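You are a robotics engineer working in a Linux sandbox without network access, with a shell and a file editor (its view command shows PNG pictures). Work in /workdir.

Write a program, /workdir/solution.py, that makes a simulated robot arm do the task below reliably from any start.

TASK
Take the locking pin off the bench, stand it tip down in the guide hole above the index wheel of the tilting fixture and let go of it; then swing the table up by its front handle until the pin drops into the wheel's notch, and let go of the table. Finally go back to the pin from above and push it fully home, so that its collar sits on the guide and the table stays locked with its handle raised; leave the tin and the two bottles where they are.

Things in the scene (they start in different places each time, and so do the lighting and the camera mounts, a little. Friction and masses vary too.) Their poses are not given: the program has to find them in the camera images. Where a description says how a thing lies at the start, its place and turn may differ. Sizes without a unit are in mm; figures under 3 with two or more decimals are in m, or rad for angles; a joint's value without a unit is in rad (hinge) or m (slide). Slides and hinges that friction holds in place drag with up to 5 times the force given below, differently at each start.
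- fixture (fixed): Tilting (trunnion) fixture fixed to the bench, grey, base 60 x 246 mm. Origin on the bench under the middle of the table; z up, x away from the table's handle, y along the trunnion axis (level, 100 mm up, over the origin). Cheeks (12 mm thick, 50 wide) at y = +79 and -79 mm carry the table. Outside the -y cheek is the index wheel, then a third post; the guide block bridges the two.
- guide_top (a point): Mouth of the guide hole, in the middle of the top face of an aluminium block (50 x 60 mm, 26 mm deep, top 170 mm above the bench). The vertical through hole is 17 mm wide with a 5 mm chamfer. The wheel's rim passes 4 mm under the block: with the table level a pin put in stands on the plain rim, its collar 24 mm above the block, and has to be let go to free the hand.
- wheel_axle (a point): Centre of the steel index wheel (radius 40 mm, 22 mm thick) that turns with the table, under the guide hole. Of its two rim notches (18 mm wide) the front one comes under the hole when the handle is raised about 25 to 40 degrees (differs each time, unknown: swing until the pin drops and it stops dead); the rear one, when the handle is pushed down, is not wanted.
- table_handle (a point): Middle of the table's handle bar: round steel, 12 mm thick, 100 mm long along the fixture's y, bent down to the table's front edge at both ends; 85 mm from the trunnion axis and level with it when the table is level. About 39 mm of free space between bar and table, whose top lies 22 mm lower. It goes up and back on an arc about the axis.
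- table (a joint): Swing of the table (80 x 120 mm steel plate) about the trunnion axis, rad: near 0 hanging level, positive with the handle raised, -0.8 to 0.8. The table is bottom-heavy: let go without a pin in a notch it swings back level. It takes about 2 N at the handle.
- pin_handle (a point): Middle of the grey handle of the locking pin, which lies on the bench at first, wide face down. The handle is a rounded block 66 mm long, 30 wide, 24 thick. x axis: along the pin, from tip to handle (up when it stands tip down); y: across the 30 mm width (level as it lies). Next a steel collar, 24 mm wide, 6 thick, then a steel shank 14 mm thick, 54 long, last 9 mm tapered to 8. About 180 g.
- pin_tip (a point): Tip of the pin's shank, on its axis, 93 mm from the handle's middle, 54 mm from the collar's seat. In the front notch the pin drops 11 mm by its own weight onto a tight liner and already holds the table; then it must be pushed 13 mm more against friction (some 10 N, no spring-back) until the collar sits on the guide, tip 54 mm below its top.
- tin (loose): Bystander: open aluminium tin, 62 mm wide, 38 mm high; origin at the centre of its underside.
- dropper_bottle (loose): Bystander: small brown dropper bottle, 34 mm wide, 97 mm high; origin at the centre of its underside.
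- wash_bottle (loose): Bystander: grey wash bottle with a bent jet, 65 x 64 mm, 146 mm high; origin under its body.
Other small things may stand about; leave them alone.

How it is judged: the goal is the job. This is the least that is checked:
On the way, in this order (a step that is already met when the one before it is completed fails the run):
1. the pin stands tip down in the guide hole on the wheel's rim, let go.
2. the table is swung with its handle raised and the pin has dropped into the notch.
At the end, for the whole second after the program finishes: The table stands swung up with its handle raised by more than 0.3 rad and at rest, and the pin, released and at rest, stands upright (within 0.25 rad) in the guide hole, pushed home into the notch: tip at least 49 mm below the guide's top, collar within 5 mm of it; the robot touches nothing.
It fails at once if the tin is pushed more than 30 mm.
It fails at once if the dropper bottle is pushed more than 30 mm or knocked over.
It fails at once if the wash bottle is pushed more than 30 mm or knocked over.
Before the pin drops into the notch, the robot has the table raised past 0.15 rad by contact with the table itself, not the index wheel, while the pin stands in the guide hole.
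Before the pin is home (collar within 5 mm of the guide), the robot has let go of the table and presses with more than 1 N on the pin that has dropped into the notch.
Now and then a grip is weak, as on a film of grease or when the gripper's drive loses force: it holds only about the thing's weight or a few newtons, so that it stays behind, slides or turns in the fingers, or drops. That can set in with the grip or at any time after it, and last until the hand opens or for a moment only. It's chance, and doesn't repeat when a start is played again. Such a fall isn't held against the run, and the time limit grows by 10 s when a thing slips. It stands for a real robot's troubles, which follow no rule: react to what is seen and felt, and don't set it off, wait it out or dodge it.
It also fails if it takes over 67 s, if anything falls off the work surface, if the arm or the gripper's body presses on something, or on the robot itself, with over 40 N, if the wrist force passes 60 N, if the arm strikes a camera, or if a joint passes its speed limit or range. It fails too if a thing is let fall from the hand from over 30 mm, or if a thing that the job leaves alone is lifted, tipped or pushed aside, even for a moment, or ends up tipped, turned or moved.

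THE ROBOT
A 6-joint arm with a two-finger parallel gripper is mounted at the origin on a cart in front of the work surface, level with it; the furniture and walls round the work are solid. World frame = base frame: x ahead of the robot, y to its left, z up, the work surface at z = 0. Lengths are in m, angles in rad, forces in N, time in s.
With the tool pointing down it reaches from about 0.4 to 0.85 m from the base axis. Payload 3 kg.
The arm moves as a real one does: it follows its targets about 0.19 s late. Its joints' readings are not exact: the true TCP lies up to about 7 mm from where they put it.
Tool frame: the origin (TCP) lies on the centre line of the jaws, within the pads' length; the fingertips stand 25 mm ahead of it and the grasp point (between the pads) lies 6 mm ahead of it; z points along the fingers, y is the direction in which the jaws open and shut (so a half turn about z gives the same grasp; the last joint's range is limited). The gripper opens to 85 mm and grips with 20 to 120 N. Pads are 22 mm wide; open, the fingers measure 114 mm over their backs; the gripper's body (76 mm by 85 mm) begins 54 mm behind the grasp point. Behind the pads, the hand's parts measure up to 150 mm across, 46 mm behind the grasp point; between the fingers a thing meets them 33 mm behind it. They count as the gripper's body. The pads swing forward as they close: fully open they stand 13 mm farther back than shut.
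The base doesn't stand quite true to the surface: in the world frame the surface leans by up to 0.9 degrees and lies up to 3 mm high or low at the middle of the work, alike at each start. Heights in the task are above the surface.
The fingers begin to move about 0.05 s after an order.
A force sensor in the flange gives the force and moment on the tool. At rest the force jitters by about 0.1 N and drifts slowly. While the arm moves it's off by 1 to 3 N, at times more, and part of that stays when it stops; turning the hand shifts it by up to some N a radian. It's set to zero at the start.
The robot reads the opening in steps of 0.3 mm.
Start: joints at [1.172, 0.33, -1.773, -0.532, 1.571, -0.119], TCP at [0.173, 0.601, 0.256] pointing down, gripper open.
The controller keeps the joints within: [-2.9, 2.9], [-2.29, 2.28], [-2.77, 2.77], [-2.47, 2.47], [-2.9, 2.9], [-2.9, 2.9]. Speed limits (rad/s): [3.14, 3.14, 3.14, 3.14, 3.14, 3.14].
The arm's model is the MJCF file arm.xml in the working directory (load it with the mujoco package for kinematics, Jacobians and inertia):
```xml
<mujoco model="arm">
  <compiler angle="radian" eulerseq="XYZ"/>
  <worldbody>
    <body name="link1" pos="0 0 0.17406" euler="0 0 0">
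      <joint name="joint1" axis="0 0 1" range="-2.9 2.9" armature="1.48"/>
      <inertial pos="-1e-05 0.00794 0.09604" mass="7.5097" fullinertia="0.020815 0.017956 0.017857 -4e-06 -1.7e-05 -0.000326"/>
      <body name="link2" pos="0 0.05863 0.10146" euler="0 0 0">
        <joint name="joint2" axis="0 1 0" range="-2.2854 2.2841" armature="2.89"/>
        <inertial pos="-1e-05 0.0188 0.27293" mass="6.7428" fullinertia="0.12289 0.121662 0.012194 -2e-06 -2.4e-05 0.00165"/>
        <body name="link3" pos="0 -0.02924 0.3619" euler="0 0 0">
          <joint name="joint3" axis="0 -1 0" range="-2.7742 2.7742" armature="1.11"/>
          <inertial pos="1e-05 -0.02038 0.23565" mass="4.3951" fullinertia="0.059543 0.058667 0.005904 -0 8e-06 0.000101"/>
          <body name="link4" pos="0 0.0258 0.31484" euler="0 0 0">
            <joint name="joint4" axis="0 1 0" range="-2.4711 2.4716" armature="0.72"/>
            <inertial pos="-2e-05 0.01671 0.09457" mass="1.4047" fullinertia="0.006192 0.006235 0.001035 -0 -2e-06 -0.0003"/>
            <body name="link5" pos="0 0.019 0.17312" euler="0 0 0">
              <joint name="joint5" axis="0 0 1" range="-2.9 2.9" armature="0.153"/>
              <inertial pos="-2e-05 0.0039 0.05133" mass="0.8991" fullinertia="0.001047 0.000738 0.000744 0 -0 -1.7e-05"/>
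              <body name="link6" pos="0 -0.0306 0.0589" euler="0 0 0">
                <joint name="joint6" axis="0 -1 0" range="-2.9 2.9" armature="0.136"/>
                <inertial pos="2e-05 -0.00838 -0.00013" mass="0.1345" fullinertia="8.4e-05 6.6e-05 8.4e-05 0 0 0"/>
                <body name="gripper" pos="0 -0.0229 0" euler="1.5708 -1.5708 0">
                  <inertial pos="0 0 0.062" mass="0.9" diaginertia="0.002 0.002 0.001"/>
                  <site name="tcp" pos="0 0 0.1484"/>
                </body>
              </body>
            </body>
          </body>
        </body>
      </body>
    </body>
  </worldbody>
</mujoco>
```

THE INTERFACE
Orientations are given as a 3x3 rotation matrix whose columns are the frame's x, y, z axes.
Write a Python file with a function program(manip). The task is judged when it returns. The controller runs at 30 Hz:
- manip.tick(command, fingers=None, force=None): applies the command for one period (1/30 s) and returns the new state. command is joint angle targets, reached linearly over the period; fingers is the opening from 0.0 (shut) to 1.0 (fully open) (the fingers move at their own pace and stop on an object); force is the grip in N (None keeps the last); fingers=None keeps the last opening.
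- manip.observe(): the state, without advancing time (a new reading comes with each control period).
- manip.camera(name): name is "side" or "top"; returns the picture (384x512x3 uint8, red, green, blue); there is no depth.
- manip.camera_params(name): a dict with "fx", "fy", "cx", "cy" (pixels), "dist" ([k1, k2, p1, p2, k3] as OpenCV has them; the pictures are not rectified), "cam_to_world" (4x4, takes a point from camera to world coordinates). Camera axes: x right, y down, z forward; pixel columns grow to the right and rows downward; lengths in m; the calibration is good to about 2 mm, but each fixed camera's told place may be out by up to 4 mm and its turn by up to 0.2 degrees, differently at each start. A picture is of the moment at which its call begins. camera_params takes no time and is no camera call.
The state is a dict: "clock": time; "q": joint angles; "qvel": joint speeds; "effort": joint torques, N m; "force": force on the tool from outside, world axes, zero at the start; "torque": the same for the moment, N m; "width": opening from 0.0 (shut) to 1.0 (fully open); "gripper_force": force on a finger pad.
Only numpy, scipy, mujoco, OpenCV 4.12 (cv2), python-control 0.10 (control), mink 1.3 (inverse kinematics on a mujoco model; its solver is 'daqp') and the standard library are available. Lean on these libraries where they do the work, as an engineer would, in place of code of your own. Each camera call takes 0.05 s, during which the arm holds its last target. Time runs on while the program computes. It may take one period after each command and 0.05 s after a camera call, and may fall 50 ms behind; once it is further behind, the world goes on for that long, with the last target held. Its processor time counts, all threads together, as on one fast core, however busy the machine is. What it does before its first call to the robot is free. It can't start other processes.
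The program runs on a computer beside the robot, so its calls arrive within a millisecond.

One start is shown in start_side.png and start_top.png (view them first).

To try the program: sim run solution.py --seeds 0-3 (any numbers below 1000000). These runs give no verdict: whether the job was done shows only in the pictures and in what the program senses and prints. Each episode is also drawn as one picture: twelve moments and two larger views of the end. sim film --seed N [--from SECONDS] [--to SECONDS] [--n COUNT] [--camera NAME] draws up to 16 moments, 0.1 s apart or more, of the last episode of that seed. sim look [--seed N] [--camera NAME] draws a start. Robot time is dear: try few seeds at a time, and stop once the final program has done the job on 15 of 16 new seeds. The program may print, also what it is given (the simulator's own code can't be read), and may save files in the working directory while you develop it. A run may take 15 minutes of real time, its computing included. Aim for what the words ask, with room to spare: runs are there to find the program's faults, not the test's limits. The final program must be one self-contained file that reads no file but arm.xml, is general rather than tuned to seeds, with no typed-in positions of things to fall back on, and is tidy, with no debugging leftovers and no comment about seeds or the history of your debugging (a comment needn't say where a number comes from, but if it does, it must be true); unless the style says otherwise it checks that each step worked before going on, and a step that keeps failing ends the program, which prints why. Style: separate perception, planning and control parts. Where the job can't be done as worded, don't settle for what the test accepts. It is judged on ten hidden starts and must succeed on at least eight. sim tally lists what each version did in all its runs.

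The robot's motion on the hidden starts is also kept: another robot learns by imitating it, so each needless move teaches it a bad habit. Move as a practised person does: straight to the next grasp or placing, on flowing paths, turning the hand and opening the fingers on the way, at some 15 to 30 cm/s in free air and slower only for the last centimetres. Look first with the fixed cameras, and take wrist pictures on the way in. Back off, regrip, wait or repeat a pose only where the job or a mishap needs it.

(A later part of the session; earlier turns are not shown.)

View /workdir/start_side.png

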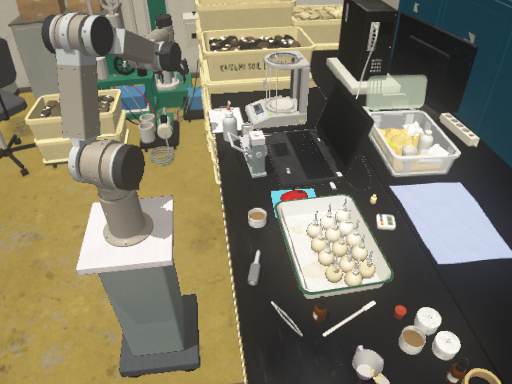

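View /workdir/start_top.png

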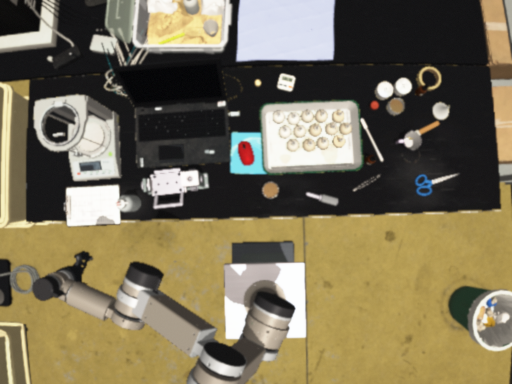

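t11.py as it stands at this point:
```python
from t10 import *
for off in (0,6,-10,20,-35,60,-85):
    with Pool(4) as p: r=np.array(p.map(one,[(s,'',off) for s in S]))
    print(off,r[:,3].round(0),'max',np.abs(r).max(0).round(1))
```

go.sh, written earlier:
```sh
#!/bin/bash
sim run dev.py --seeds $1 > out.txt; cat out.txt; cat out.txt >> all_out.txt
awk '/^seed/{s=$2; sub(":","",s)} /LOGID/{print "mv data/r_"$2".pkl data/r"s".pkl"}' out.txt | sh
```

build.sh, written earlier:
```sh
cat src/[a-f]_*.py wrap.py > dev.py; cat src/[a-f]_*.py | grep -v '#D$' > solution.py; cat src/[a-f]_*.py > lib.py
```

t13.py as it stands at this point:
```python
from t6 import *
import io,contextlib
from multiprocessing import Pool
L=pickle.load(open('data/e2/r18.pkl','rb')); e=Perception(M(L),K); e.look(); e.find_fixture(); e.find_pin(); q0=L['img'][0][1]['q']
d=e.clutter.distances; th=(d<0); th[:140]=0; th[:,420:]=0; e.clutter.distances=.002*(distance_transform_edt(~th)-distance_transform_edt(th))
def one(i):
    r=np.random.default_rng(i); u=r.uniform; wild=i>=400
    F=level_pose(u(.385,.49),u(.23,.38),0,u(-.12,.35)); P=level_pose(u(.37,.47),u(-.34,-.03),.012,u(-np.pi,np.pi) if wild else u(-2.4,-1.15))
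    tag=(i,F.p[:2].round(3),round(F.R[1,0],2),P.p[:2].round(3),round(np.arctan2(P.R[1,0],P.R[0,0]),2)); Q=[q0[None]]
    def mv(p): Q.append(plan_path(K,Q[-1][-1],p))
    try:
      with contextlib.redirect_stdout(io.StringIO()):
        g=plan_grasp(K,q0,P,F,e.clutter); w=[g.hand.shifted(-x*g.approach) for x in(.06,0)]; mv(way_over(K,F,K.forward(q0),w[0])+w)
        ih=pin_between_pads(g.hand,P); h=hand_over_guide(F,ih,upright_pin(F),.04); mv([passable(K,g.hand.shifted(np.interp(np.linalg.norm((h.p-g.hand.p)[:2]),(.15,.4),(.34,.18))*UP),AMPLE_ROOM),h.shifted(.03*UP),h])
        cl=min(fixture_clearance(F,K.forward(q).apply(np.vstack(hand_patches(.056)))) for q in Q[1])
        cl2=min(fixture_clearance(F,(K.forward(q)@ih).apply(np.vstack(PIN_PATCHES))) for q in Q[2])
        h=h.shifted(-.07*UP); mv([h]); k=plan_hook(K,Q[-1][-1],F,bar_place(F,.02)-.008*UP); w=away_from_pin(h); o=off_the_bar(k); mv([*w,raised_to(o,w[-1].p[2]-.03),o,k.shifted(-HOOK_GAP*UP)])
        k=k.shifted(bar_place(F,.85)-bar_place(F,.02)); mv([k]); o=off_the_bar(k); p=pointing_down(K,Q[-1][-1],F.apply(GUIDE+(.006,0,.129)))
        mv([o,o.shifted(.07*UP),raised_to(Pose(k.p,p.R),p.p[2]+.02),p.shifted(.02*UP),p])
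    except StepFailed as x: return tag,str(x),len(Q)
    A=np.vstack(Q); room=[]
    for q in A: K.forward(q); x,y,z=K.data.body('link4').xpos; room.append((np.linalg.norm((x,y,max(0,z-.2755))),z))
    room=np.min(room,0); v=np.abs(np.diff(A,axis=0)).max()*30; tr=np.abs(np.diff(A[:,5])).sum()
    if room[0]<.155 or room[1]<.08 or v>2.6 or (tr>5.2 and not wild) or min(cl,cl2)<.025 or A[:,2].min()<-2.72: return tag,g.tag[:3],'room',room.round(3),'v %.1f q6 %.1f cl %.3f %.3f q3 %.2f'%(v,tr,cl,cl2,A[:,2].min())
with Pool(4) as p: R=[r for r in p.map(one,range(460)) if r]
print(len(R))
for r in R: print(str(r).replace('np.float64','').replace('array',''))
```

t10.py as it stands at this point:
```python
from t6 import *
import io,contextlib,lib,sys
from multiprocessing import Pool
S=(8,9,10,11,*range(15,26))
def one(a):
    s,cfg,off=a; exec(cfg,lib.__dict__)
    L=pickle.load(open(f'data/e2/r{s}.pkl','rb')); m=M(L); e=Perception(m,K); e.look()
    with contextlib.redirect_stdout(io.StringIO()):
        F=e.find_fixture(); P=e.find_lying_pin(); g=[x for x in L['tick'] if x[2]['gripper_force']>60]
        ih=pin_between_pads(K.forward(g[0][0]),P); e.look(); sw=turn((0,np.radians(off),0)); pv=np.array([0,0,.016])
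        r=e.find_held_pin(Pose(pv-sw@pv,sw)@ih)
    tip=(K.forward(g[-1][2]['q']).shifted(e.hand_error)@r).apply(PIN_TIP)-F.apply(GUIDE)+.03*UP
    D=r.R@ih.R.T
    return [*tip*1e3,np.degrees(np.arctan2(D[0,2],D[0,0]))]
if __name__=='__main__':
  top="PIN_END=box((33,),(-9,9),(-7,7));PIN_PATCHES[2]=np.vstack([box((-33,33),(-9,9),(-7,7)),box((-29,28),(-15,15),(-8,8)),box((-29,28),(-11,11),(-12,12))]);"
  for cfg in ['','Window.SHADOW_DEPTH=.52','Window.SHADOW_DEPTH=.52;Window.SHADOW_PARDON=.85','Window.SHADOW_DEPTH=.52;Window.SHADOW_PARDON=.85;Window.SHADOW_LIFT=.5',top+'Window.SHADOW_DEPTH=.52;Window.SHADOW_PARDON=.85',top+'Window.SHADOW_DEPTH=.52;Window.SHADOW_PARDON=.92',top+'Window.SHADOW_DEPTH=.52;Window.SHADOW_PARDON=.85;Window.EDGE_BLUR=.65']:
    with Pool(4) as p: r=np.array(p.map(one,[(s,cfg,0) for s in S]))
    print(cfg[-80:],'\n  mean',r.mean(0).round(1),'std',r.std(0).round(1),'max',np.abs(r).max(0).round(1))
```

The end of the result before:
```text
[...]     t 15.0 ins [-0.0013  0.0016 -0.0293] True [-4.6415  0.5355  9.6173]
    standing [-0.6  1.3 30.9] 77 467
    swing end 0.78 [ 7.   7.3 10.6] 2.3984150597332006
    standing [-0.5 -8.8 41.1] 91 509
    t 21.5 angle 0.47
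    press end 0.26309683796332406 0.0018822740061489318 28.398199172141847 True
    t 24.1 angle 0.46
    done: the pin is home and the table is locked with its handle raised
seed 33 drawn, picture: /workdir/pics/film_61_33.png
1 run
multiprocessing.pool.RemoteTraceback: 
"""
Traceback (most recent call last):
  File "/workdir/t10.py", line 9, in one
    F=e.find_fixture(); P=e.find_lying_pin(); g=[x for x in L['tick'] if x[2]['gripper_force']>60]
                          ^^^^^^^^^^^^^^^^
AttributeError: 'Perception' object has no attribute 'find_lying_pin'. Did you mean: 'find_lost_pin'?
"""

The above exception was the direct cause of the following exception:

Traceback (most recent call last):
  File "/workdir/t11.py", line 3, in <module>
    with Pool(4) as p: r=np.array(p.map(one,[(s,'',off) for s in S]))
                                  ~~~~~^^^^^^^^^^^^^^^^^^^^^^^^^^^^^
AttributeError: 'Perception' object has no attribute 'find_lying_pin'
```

```bash
cd /workdir; export OPENBLAS_NUM_THREADS=1; sed -i 's/find_lying_pin/find_pin/' t10.py; python t11.py
python - <<'E'
s=open('t13.py').read(); a=s.index('mv([passable('); b=s.index('\n',a)
s=s[:a]+"w=way_off_bench(g.hand,g.approach,P,e.clutter); mv([*w,passable(K,raised_to(w[-1],g.hand.p[2]+np.interp(np.linalg.norm((h.p-g.hand.p)[:2]),(.15,.4),(.34,.18))),AMPLE_ROOM),h.shifted(.03*UP),h])"+s[b:]
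open('t13.py','w').write(s.replace('range(460)','range(250,440)'))
E
python t13.py; sh build.sh; cat >> dev.py <<'E'
_p=pin_between_pads
def pin_between_pads(h,p):
    sw=turn((0,np.radians(-35)*np.sign(h.R[:,1]@p.R[:,1]),0)); pv=np.array([0,0,.016]); return Pose(pv-sw@pv,sw)@_p(h,p)
E
./go.sh 35; cat solution.py; awk 'length>120' solution.py
```

```text
0 [-2.  1. -1. -2. -2. -2. -0. -1. -0. -2. -3. -0. -1. -3. -0.] max [3.3 4.4 2.1 2.5]
6 [-3.  5. -2. -2. -6. -3. -0. -2. -0. -4. -3. -0. -5. -2. -0.] max [ 3.8 10.7  2.2  5.9]
-10 [-2.  1. -3. -2. -6. -2. -0. -2. -2. -4. -7. -2. -5. -3. -1.] max [ 5.5 10.3  2.2  6.7]
20 [-3.  2. -3. -3. -4. -3. -2. -2. -2. -4. -3. -1. -4. -4. -0.] max [ 5.4 10.4  2.   4.2]
-35 [-3.  2. -3. -2. -7. -2. -2. -2. -2. -4. -3. -2. -5. -3. -1.] max [ 5.3 10.4  2.3  6.9]
60 [-3.  2. -3. -2. -6. -2. -2. -2. -2. -4. -3. -1. -5. -3. -0.] max [ 4.6 11.4  2.3  6.1]
-85 [-2.  2. -3. -3. -6. -2. -2. -2. -2. -4. -3. -1. -5. -3. -1.] max [ 5.3 10.9  2.1  6.1]
fixture [0.4569 0.3065 0.    ] yaw -0.02 q 0.98 [-0.0042 -0.0008  0.    ]
pin [ 0.4668 -0.2123  0.012 ] [-0.0605 -0.9982] q 0.98
3
((402, ([0.413, 0.36 ]), (-0.01), ([ 0.401, -0.072]), (-2.95)), 'the pin lies where the hand cannot take it', 1)
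((412, ([0.459, 0.305]), (-0.04), ([ 0.381, -0.139]), (2.8)), 'the pin lies where the hand cannot take it', 1)
((418, ([0.419, 0.378]), (-0.01), ([ 0.4  , -0.057]), (2.49)), 'the pin lies where the hand cannot take it', 1)
seed 35: ran (24.28 s, 0.92 s of it while the program computed)
  peaks (forces smoothed over 0.04 s; joint_speed as a share of its limit): {'wrist_N': 52.57, 'joint_speed': 0.59}
  printed:
    fixture [0.4594 0.2825 0.    ] yaw 0.28 q 0.97 [-0.0011 -0.0111  0.    ]
    pin [ 0.3927 -0.2948  0.012 ] [-0.337  -0.9415] q 0.97
    grasp (35, 0, 0.056, np.float64(0.013), np.float64(0.057))
    t 5.8 z 0.0228 width 0.0295 [ 0.3031 -0.0874 -1.2099] 20.392370223999023
    held [ -0.3  -6.3   9.5 -19.6   1.4  -1.7   0. ] 618.7146005956249 [ -6.  -3. -36.   0.] 475.5614745852147
      -> [ -0.1  -6.    9.5  -9.3  -5.2 -35.5  -1.9] 422.5897600902193
    the pin has turned in the fingers and leans 36 degrees; righting it
    held [ 0.3  0.1 -1.   0.9  2.5 -1.3  0. ] 652.7601755945834 [-6. -3.  0.  0.] 860.9035464292183
    t 13.2 ins [ 0.0003  0.0001 -0.0299] True [-0.3713 -0.0678  4.9295]
    hook heading 45.0
    standing [ 1.9  2.1 22.4] 151 462
    swing end 0.86 [ 5.9  7.1 24.8] 2.2476825065315724
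    standing [ 4.3 -7.5 38.5] 191 539
    t 20.3 angle 0.58
    press end 0.26285140036788823 0.0019540900960061114 28.567142673179145 True
    t 22.9 angle 0.57
    done: the pin is home and the table is locked with its handle raised
    LOGID 363073
seed 35 drawn, picture: /workdir/pics/film_62_35.png
1 run
"""Lock the table of a tilting fixture with its index pin.

The file has four parts: perception (model fits to the two fixed cameras),
planning (hand poses and paths), control (streaming and force-guided moves)
and the job, which strings them together and checks every step.
"""
import itertools
from collections import deque
from dataclasses import dataclass
from functools import partial

import cv2
import mink
import mujoco
import numpy as np
from scipy.interpolate import BSpline, CubicHermiteSpline, CubicSpline
from scipy.ndimage import distance_transform_edt, map_coordinates
from scipy.optimize import least_squares

cv2.setNumThreads(1)

DT = 1 / 30
UP = np.array([0.0, 0.0, 1.0])

# Fixture, in its own frame.
GUIDE = np.array([0.0, -0.103, 0.170])
AXLE_HEIGHT = 0.100
BAR_RADIUS = 0.085
BAR_THICKNESS = 0.012

# Pin, along its x axis from the middle of its handle.
PIN_TIP = np.array([-0.093, 0.0, 0.0])
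PIN_TOP = np.array([0.033, 0.0, 0.0])
PIN_LENGTH = 0.126
PIN_WIDTH = 0.030
PIN_THICKNESS = 0.024

# Depth of the pin's tip below the top of the guide.
DEPTH_ON_RIM = 0.030
DEPTH_DROPPED = 0.041
DEPTH_HOME = 0.054

# Gripper.
FULL_OPENING = 0.085
FINGERTIP = 0.025
PAD_WIDTH = 0.022


class StepFailed(Exception):
    """A step of the job cannot be completed."""


@dataclass
class Pose:
    """A rigid transform: position p and rotation matrix R."""
    p: np.ndarray
    R: np.ndarray

    def __matmul__(self, other):
        return Pose(self.apply(other.p), self.R @ other.R)

    def apply(self, points):
        return np.asarray(points) @ self.R.T + self.p

    def inverse(self):
        return Pose(-self.R.T @ self.p, self.R.T)

    def shifted(self, offset):
        return Pose(self.p + offset, self.R)


def turn(vector):
    """Rotation matrix of a rotation vector."""
    return cv2.Rodrigues(np.asarray(vector, float))[0]


def level_pose(x, y, z, yaw):
    return Pose(np.array([x, y, z]), turn(yaw * UP))


def unit(vector):
    return vector / np.linalg.norm(vector)


def pad_setback(opening):
    """How far the pads stand back from where they are when shut."""
    return 0.0572 - np.sqrt(0.0575 ** 2 - (opening / 2 - 0.0057) ** 2)


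def box(x, y, z):
    """Corners of a box or a rectangle, given the values (mm) each coordinate takes."""
    return np.array(list(itertools.product(x, y, z))) / 1000


def rod(axis, centre, *rings):
    """Points on a round solid along a coordinate axis; rings are (place, radius), in mm."""
    angles = (np.arange(8) + 0.5) * np.pi / 4
    points = [np.column_stack([np.full(8, place), 1.05 * radius * np.cos(angles),
                               1.05 * radius * np.sin(angles)]) for place, radius in rings]
    return (np.roll(np.vstack(points), axis, axis=1) + centre) / 1000


def hand_patches(opening):
    """The gripper as convex pieces in the tool frame: body, then each finger's pad and links."""
    y, z = 500 * opening, -1000 * pad_setback(opening)
    finger = [
        box((-11, 11), (y, y + 7), (z - 12, z + 25)),
        box((-5, 5), (y + 7, y + 13), (z - 20, z + 19)),
        box((-12, 12), (y + 3, y + 30), (z - 20, z - 29)),
        np.vstack([box((-15, 15), (y + 4, y + 12), (z - 16,)), box((-15, 15), (4, 20), (-76,))]),
        np.vstack([box((-12, 12), (y + 20, y + 30), (z - 25,)), box((-12, 12), (53, 65), (-73,))]),
    ]
    body = np.vstack([box((-30, 30), (-18, 18), (-63,)), rod(2, (0, 0, 0), (-80, 40), (-145, 37))])
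    return [body, *finger, *[piece * (1, -1, 1) for piece in finger]]


def placed(patches, pose):
    return [pose.apply(patch) for patch in patches]


# ---------------------------------------------------------------- perception

OUTLIER = 20  # brightness levels of misfit beyond which a pixel counts less


class Camera:
    """A fixed camera's geometry."""

    def __init__(self, params):
        to_world = np.asarray(params["cam_to_world"])
        self.pose = Pose(to_world[:3, 3].copy(), to_world[:3, :3].copy())
        self.matrix = np.array([[params["fx"], 0, params["cx"]],
                                [0, params["fy"], params["cy"]], [0, 0, 1]])
        self.dist = np.asarray(params["dist"], float)

    def project(self, points):
        local = self.pose.inverse().apply(np.reshape(points, (-1, 3)))
        zero = np.zeros(3)
        return cv2.projectPoints(local, zero, zero, self.matrix, self.dist)[0][:, 0]

    def outline(self, points):
        return cv2.convexHull(np.round(self.project(points)).astype(np.int32))

    def plan_view(self, image, corner, shape, cell):
        """Resample a picture on a level grid (rows along x, columns along y)."""
        grid_to_world = np.column_stack([(0, cell, 0), (cell, 0, 0), corner - self.pose.p])
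        maps = cv2.initUndistortRectifyMap(
            self.matrix, self.dist, np.linalg.inv(self.pose.R.T @ grid_to_world),
            np.eye(3), shape[::-1], cv2.CV_32FC1)
        return cv2.remap(image, *maps, cv2.INTER_LINEAR)


def paint(image, outline, value, margin):
    """Fill a convex outline and a margin of some pixels round it."""
    cv2.fillConvexPoly(image, outline, value)
    cv2.polylines(image, [outline], True, value, 2 * margin)


def whiteness(picture):
    """One channel in which grey things are bright and coloured things dim."""
    return np.minimum(np.minimum(picture[..., 0], picture[..., 1]), picture[..., 2]).astype(np.float32)


# Models: convex patches (sizes in mm), each of about even brightness, far ones first.
BAR_ENDS = [rod(1, (-85, y, 100), (-6, 3), (0, 6), (6, 3)) for y in (-49, 49)]
BAR_ROOTS = [rod(0, (-40, y, 72), (0, 6)) for y in (-50, 50)]
HANDLE_PATCHES = [np.vstack(pair) for pair in (*zip(BAR_ENDS, BAR_ROOTS), BAR_ENDS)]
TABLE_PATCHES = [
    box((-21, 21), (58, 69), (66, 112)),
    box((-21, 21), (58, 69), (112,)),
    box((40, 51), (-47, 47), (70, 92)),
    *HANDLE_PATCHES,
    box((-41, 41), (-67, 63), (66, 78)),
    *[rod(2, (x, y, 79), (0, 4.5)) for x in (-30, 30) for y in (-48, 48)],
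    *[rod(2, (0, y, 78), (0, 3)) for y in (-35, 0, 35)],
]
GUIDE_BLOCK = box((-25, 25), (-133, -73), (144, 170))
TOWER_PATCHES = [
    box((-25, 25), (-85, -73), (10, 144)),
    rod(1, (0, -103, 100), (-11, 40), (11, 40)),
    box((-25, 25), (-133, -121), (10, 144)),
    GUIDE_BLOCK,
    box((-25, 25), (-133, -73), (170,)),
    rod(2, (0, -103, 170), (0, 11)),
]
BASE_PATCHES = [
    box((-30, 30), (-146, 100), (0, 10)),
    box((-25, 25), (73, 85), (10, 122)),
    box((-25, 25), (73, 85), (122,)),
]
FIXTURE_PATCHES = BASE_PATCHES + TABLE_PATCHES + TOWER_PATCHES
PIN_PATCHES = [
    rod(0, (0, 0, 0), (-93, 4), (-84, 7), (-39, 7)),
    rod(0, (0, 0, 0), (-39, 12), (-33, 12)),
    np.vstack([box((-33, 33), (-11, 11), (-8, 8)), box((-30, 30), (-15, 15), (-8, 8)),
               box((-30, 30), (-11, 11), (-12, 12))]),
]
PIN_END = box((33,), (-12, 12), (-9, 9))


def pin_as_seen(camera, pin, sunk):
    """The pin's patches, less a sunk length of shank, plus the handle's faces turned to the camera."""
    eye = pin.inverse().apply(camera.pose.p)
    shank, collar, handle = PIN_PATCHES
    shank = np.maximum(shank, (min(PIN_TIP[0] + sunk, -0.040), -1, -1))
    patches = [shank, collar, handle, box((-30, 30), (-12, 12), (12 * np.sign(eye[2]),))]
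    if eye[0] > 0:
        patches.append(PIN_END)
    return placed(patches, pin)


def with_hand(camera, hand, opening, between):
    """Patches of the gripper and of what is between its fingers, far ones first."""
    body, *links = placed(hand_patches(opening), hand)
    near, far = links[:len(links) // 2], links[len(links) // 2:]
    if hand.inverse().apply(camera.pose.p)[1] < 0:
        near, far = far, near
    return [body, *far[::-1], *between, *near]


class Window:
    """A piece of one picture, to be explained by convex patches before a backdrop.

    The patches' brightnesses are unknown and solved for, so only their
    outlines matter and the lighting does not. The backdrop is an earlier
    picture, on which shadows may have fallen since, or else an even shade.
    """
    EDGE_BLUR = 0.85
    SHADOW_DEPTH = 0.5

    def __init__(self, camera, image, points, margin, backdrop=None, screens=()):
        self.camera = camera
        mask = np.zeros(image.shape, np.uint8)
        paint(mask, camera.outline(points), 1, margin)
        for screen in screens:
            cv2.fillConvexPoly(mask, camera.outline(screen), 0)
        rows, columns = np.nonzero(mask)
        self.pixels = np.array([columns, rows, np.ones_like(rows)], np.float32)
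        self.values = image[rows, columns]
        self.backdrop = None if backdrop is None else backdrop[rows, columns]

    def coverage(self, corners):
        """How much of each pixel the blurred convex hull of the corners covers."""
        hull = cv2.convexHull(corners)[:, 0]
        edges = np.diff(hull, axis=0, append=hull[:1])
        normals = edges[:, ::-1] * np.float32((1, -1)) / (np.hypot(*edges.T)[:, None] + 1e-9)
        lines = np.column_stack([normals, -(normals * hull).sum(1)])
        return 0.5 - 0.5 * np.tanh((lines @ self.pixels).max(0) / self.EDGE_BLUR)

    def misfit(self, patches, pardon=0.8):
        """Brightness left unexplained in each pixel by the patches, painted in order.

        Of a darkening that a shadow could explain, the share given by pardon is left out.
        """
        corners = self.camera.project(np.vstack(patches)).astype(np.float32)
        ends = np.cumsum([len(patch) for patch in patches])[:-1]
        layers, bare = [], self.pixels[2]
        for patch in reversed(np.split(corners, ends)):
            layers.append(bare * self.coverage(patch))
            bare = bare - layers[-1]
        if self.backdrop is None:
            layers, behind = np.array([bare, *layers], float), 0.0
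        else:
            layers, behind = np.array(layers, float), bare * self.backdrop
        normal = layers @ layers.T + 1e-2 * np.eye(len(layers))
        shades = np.clip(np.linalg.solve(normal, layers @ (self.values - behind)), 0, 300)
        excess = shades @ layers + behind - self.values
        return excess - pardon * np.clip(excess, 0, self.SHADOW_DEPTH * behind)


def fit(misfit, start):
    """Robust least squares over parameters of which 1 is a small change."""
    def jacobian(step):
        here = misfit(start + step)
        return np.column_stack([(misfit(start + step + 0.2 * e) - here) / 0.2 for e in np.eye(len(step))])

    result = least_squares(lambda step: misfit(start + step), np.zeros(len(start)), jacobian, loss="soft_l1",
                           f_scale=OUTLIER, x_scale=5, ftol=2e-3, xtol=None, max_nfev=10)
    result.x += start
    return result


def cost(misfit):
    """The same robust measure that fit() minimises."""
    return np.sum(np.sqrt(1 + (misfit / OUTLIER) ** 2) - 1)


def nudged(pose, x):
    """A pose moved over the bench by x = (mm, mm, degrees)."""
    return Pose(pose.p + (x[0] / 1000, x[1] / 1000, 0), turn(np.radians(x[2]) * UP) @ pose.R)


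def fit_on_bench(camera, image, patches, guess):
    """Refine the place and turn of a thing; also tells the share of the picture it explains."""
    window = Window(camera, image, np.vstack(placed(patches, guess)), 4)
    result = fit(lambda x: window.misfit(placed(patches, nudged(guess, x))), np.zeros(3))
    return nudged(guess, result.x), 1 - (np.var(result.fun) + 1) / (np.var(window.values) + 1)


class ShapeSearch:
    """Coarse search of the arm's reach for a bright outline, at any turn."""
    CELL = 0.004
    CORNER = (0.20, -0.70)
    SHAPE = (170, 350)

    def __init__(self, patches, height, turns):
        self.height = height
        self.templates = []
        for yaw in np.linspace(-np.pi, np.pi, turns, endpoint=False):
            cells = [patch[:, 1::-1] / self.CELL for patch in placed(patches, level_pose(0, 0, 0, yaw))]
            origin = 3 - np.floor(np.vstack(cells).min(0))
            size = (np.ceil(np.vstack(cells).max(0)) + origin + 4).astype(int)
            fine = np.zeros(4 * size[::-1], np.float32)
            for patch in cells:
                cv2.fillConvexPoly(fine, cv2.convexHull(np.int32(4 * (patch + origin) + 2)), 1)
            template = cv2.resize(fine, tuple(size), interpolation=cv2.INTER_AREA)
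            self.templates.append((yaw, origin, cv2.GaussianBlur(template, (3, 3), 0.7)))

    def candidates(self, camera, image, count):
        """The best matches, no two of them alike."""
        view = camera.plan_view(image, np.array([*self.CORNER, self.height]), self.SHAPE, self.CELL)
        matches = []
        for yaw, origin, template in self.templates:
            _, score, _, place = cv2.minMaxLoc(cv2.matchTemplate(view, template, cv2.TM_CCOEFF_NORMED))
< truncated lines 361-934 >
...tick(q)
        if end_speed:
            self.velocity = end_speed * unit(self.target.p - self.kinematics.forward(targets[-2]).p)
        return True

    def _brake(self, targets):
        """Slow to rest along the rest of a path."""
        for place in np.cumsum(np.linspace(1, 0, 10)) - 1:
            self.tick(np.array([np.interp(place, range(len(targets)), joint) for joint in targets.T]))

    def _shift(self, offset):
        q = self.kinematics.inverse(self.target.shifted(offset), self.q)
        if q is None:
            raise StepFailed("the arm is at the end of its reach")
        self.tick(q)

    def glide(self, velocity):
        """One period of straight motion, easing toward a velocity."""
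        change = 0.5 * (velocity - self.velocity)
        self.velocity = self.velocity + change
        self._shift(self.velocity * DT + self.LEAD * change)

    def halt(self):
        """Stop where the hand is, taking back the distance by which the target has run ahead."""
        velocity, self.velocity = self.velocity, np.zeros(3)
        self._shift(-(self.LEAD + 2 * DT) * velocity)

    def give_way(self, direction, gain=0.001):
        """A velocity that yields to the force across the direction of travel."""
        across = self.force - direction * (self.force @ direction)
        size = np.linalg.norm(across)
        return gain * across * np.clip(size - 1.5, 0, 15) / max(size, 1.5)


def periods(seconds):
    return range(round(seconds / DT))


def touch_down(arm, direction, speed, lowest):
    """Creep on until the fingers meet something or pass a height. Returns the height, still moving."""
    arm.tare()
    for _ in periods(4):
        height = arm.pose.p[2]
        if -arm.force @ direction > 4.5 or height < lowest:
            break
        arm.glide(speed * direction + arm.give_way(direction))
    return height


def close_on_pin(arm):
    """Shut the fingers lightly, and tighten them as the hand starts to rise.

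    The pads swing forward as they close, so a firm grip taken at rest would jam the pin on the bench.
    """
    arm.grip = 20.0
    for _ in periods(2):
        if arm.opening < PIN_THICKNESS - 0.005:
            break
        pressed = arm.force[2] > 5
        if not pressed:
            arm.opening -= 0.09 * DT
        arm.glide(0.010 * UP * (pressed or arm.opening < PIN_WIDTH + 0.002))
    arm.opening, arm.grip = 0.0, 90.0


def lower_into_guide(arm, depth_of):
    """Lower the held pin, yielding to the chamfer. Returns whether it came to rest on something."""
    arm.tare()
    resting = False
    for _ in periods(5):
        force, depth = arm.force, depth_of(arm.pose)
        nearly_down = depth > DEPTH_ON_RIM - 0.006
        resting = force[2] > 4 and (nearly_down or np.hypot(*force[:2]) < 0.3 * force[2]) or force[2] > 18
        if resting or depth > DEPTH_ON_RIM + 0.006 or not holds_pin(arm):
            break
        speed = (0.012 if nearly_down else 0.026) * np.clip(1.2 - np.linalg.norm(force) / 10, 0, 1)
        arm.glide(-speed * UP + arm.give_way(UP, 0.0015))
    arm.halt()
    return resting


def holds_pin(arm):
    return PIN_THICKNESS - 0.006 < arm.width < PIN_WIDTH + 0.008


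def swing(arm, fixture, angle, goal):
    """Carry the bar along its arc from one angle toward another, until it stops dead. Returns the angle."""
    sense = np.sign(goal - angle)
    drags = []
    while sense * (goal - angle) > 0:
        onward = sense * bar_heading(fixture, max(angle, 0.0))
        drags.append(-arm.force @ onward)
        if drags[-1] > 25 or angle > 0.4 and drags[-1] > np.median(drags[-20:]) + 7:
            break
        speed = min(0.01 * len(drags), np.interp(angle, (0.3, 0.5), (0.07, 0.03)))
        arm.glide(speed * onward)
        angle += sense * speed * DT / BAR_RADIUS
    arm.halt()
    return angle


def press_down(arm, home):
    """Press the pin through the liner's friction. Returns whether it met a hard stop near a height."""
    recent = deque(maxlen=4)
    stopped = False
    for _ in periods(5):
        height, load = arm.pose.p[2], arm.force[2]
        recent.append((height, load))
        rise, sinking = load - recent[0][1], recent[0][0] - height
        stopped = rise > 4 and rise > 1e4 * sinking and height < home + 0.004
        if stopped or np.linalg.norm(arm.force) > 54 or height < home - 0.012:
            break
        speed = np.interp(load, (15, 25, 45), (0.016, 0.012, 0.004))
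        arm.glide(-speed * UP + arm.give_way(UP, 0.0003))
    arm.halt()
    return stopped


# ----------------------------------------------------------------------- job

class Job:
    """The three steps of the task, each checked and tried again if it has not worked."""
    TRIES = 3
    HOVER = 0.040  # height of the pin's tip over the guide while it is measured
    RAISED = 0.27  # least angle at which a pin in the notch, with all its play, holds the table

    def __init__(self, manip):
        self.kinematics = Kinematics()
        self.eyes = Perception(manip, self.kinematics)
        self.arm = Arm(manip, self.kinematics)
        self.eyes.look()
        self.fixture = self.eyes.find_fixture()
        self.rest_angle = self.eyes.table_angle()
        self.guide = self.fixture.apply(GUIDE)
        self.upright = upright_pin(self.fixture)

    def run(self):
        self.stand_pin_in_guide()
        self.raise_table()
        self.push_pin_home()

    def pin_seen_between(self, least_depth, most_depth):
        self.eyes.look()
        depth = self.eyes.pin_depth(self.upright)
        return depth is not None and least_depth < depth < most_depth

    def pin_on_rim(self):
        return self.pin_seen_between(DEPTH_ON_RIM / 2, DEPTH_DROPPED - 0.002)

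    def pin_dropped(self):
        return self.pin_seen_between((DEPTH_ON_RIM + DEPTH_DROPPED) / 2, DEPTH_HOME)

    def stand_pin_in_guide(self):
        """Leave the pin standing on the wheel's rim. Ends with the fingers under the table's handle."""
        pin = self.eyes.find_pin()
        for _ in range(self.TRIES):
            if pin is None:
                raise StepFailed("the pin is not to be seen on the bench")
            try:
                self.insert(self.pick_up(pin))
                self.reach_under_bar()
                if not self.pin_on_rim():
                    raise PinLost("the pin is not standing in the guide")
                return
            except PinLost as loss:
                print(f"{loss}; looking for it")
            self.back_away()
            if self.pin_on_rim():
                self.reach_under_bar()
                return
            pin = self.seek_lost_pin()
        raise StepFailed("the pin keeps escaping the fingers")

    def back_away(self):
        """Open the empty hand and draw it back, so that the cameras can see."""
        arm = self.arm
        arm.opening = 0.058
        hand = arm.target
        drawn_back = hand.shifted(-np.clip(0.2 - hand.p[2], 0.05, 0.15) * hand.R[:, 2])
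        arm.move([passable(self.kinematics, drawn_back, LEAST_ROOM)])
        arm.arrive(0.003)

    def seek_lost_pin(self):
        """Find the pin in the last look; if the arm may be hiding it, swing aside and look again."""
        pin = self.eyes.find_lost_pin()
        hand = self.arm.target
        for swing_by in (-0.5, 0.5):
            if pin is None:
                aside = level_pose(0, 0, 0, np.arctan2(hand.p[1], hand.p[0]) + swing_by).apply((0.48, 0, 0.32))
                self.arm.move([raised_to(self.arm.target, 0.30), pointing_down(self.kinematics, self.arm.q, aside)])
                self.eyes.look()
                pin = self.eyes.find_lost_pin()
        return pin

    def pick_up(self, pin):
        """Take the pin and bring it upright over the guide. Returns its pose in the tool frame."""
        arm = self.arm
        grasp = plan_grasp(self.kinematics, arm.q, pin, self.fixture, self.eyes.clutter)
        self.straddle(grasp)
        in_hand = pin_between_pads(arm.pose, pin)
        close_on_pin(arm)
        if not holds_pin(arm):
            raise PinLost("the fingers missed the pin")
        hand = arm.target
        hover = hand_over_guide(self.fixture, in_hand, self.upright, self.HOVER)
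        lift = np.interp(np.linalg.norm((hover.p - hand.p)[:2]), (0.15, 0.4), (0.34, 0.18))
        way = way_off_bench(hand, grasp.approach, pin, self.eyes.clutter)
        way.append(passable(self.kinematics, raised_to(way[-1], hand.p[2] + lift), AMPLE_ROOM))
        if not arm.move([*way, hover.shifted(0.03 * UP), hover], abort=lambda: not holds_pin(arm)):
            raise PinLost("the pin slipped out on the way")
        return in_hand

    def straddle(self, grasp):
        """Bring the open fingers down on both sides of the pin."""
        arm = self.arm
        slow_from = 0.002 if grasp.room > 0.009 else PIN_THICKNESS
        for sidestep in (0.0, 0.006, -0.006):
            hand = grasp.hand.shifted(sidestep * grasp.hand.R[:, 1])
            way_in = [hand.shifted(-distance * grasp.approach) for distance in (0.06, slow_from)]
            if not sidestep:
                way_in = way_over(self.kinematics, self.fixture, arm.target, way_in[0]) + way_in
            arm.move(way_in, end_speed=0.015, opening=grasp.opening)
            height = touch_down(arm, grasp.approach, 0.015, grasp.hand.p[2] + 0.0005)
            arm.halt()
            if height < grasp.hand.p[2] + 0.006:
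                return
            print("a finger landed on something; shifting the hand")
            slow_from = PIN_THICKNESS
        raise PinLost("the fingers cannot get down beside the pin")

    def aim_at_guide(self, in_hand):
        """Measure the held pin against the hole, and set it upright again if it has turned.

        Returns its pose in the tool frame and the hand's pose that has its tip in the hole's mouth.
        """
        arm = self.arm
        for _ in range(self.TRIES + 1):
            arm.arrive(0.003)
            self.eyes.look()
            if not holds_pin(arm):
                raise PinLost("the pin slipped out over the guide")
            in_hand = self.eyes.find_held_pin(in_hand)
            pin_turn = arm.target.R @ in_hand.R
            lean = np.degrees(np.arccos(min(pin_turn[2, 0], 1.0)))
            hand = hand_over_guide(self.fixture, in_hand, pin_turn if lean < 3 else self.upright, 0.0)
            hand = hand.shifted(-self.eyes.hand_error)
            if lean < 8:
                return in_hand, hand
            print(f"the pin has turned in the fingers and leans {lean:.0f} degrees; righting it")
            arm.move([hand.shifted(self.HOVER * UP)])
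        raise StepFailed("the pin will not stay upright in the fingers")

    def insert(self, in_hand):
        """Stand the held pin on the wheel's rim and let go of it."""
        arm = self.arm

        def depth_of(hand):
            return self.guide[2] - self.eyes.hand_error[2] - (hand @ in_hand).apply(PIN_TIP)[2]

        for sidestep in (0.0, 0.0, 0.008, -0.008):
            in_hand, mouth = self.aim_at_guide(in_hand)
            mouth = mouth.shifted(sidestep * self.upright[:, 2])
            arm.move([mouth.shifted(0.02 * UP), mouth.shifted(0.006 * UP)], end_speed=0.026)
            resting = lower_into_guide(arm, depth_of)
            if not holds_pin(arm):
                raise PinLost("the pin slipped out at the guide")
            if depth_of(arm.pose) > DEPTH_ON_RIM - 0.012 and (resting or self.pin_on_rim()):
                arm.opening = 0.056
                arm.wait(0.5, lambda: arm.width > 0.045)
                return
            print("the pin did not go down the hole; aiming again")
            arm.move([raised_to(arm.target, mouth.p[2] + self.HOVER)])
        raise StepFailed("the pin will not go into the guide hole")

    def reach_under_bar(self):
        """Draw back from the pin and bring the fingers, shut on the way, in under the handle bar."""
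        arm = self.arm
        bar = bar_place(self.fixture, self.rest_angle) - self.eyes.hand_error
        hook = plan_hook(self.kinematics, arm.q, self.fixture, bar)
        way, outside = away_from_pin(arm.target), off_the_bar(hook)
        arm.move([*way, raised_to(outside, way[-1].p[2] - 0.03), outside, hook.shifted(-HOOK_GAP * UP)], opening=0.0)
        arm.arrive(0.012)

    def raise_table(self):
        """Swing the table up until the pin drops, and leave it held by the pin. Ends over the pin."""
        arm = self.arm
        angle = self.rest_angle - HOOK_GAP / BAR_RADIUS
        arm.tare()
        for _ in range(self.TRIES):
            angle = swing(arm, self.fixture, angle, 0.95)
            if self.pin_dropped():
                break
            print("the pin is not seen to have dropped; letting the table back")
            angle = swing(arm, self.fixture, angle, self.rest_angle)
            arm.wait(0.3)
            self.eyes.look()
            if self.eyes.table_angle() > self.RAISED:
                break
        else:
            raise StepFailed("the pin will not drop into the notch")
        over_pin = self.hand_on_pin(DEPTH_ON_RIM).shifted(0.008 * UP)
        outside = off_the_bar(arm.target)
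        risen = raised_to(Pose(arm.target.p, over_pin.R), over_pin.p[2] + 0.02)
        arm.move([outside, outside.shifted(0.07 * UP), risen, over_pin.shifted(0.02 * UP), over_pin])
        arm.arrive(0.015)
        self.check_table_is_up()

    def check_table_is_up(self):
        self.eyes.look()
        angle = self.eyes.table_angle()
        if angle < self.RAISED:
            raise StepFailed(f"the pin does not hold the table up: it stands at {angle:.2f} rad")

    def hand_on_pin(self, depth):
        """The hand's pose with its shut fingertips on the pin, which the table's weight tips backward."""
        point = self.fixture.apply(GUIDE + (0.006, 0, PIN_LENGTH - depth + FINGERTIP))
        return pointing_down(self.kinematics, self.arm.q, point - self.eyes.hand_error * (1, 1, 0))

    def push_pin_home(self):
        """Press the pin down until its collar stops on the guide, and leave it."""
        arm = self.arm
        hand = Pose(self.hand_on_pin(DEPTH_DROPPED).p, arm.target.R)
        home = -np.inf
        for _ in range(self.TRIES):
            arm.move([hand.shifted(0.005 * UP)], end_speed=0.02)
            met = touch_down(arm, -UP, 0.02, hand.p[2] - 0.015)
            home = max(home, met - (DEPTH_HOME - DEPTH_DROPPED))
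            stopped = press_down(arm, home)
            arm.move([arm.target.shifted(0.04 * UP)])
            if stopped:
                break
            print("the pin is not home yet; pressing again")
        else:
            raise StepFailed("the pin will not go home")
        self.check_table_is_up()


def program(manip):
    try:
        Job(manip).run()
        print("done: the pin is home and the table is locked with its handle raised")
    except StepFailed as failure:
        print(f"stopped: {failure}")
```

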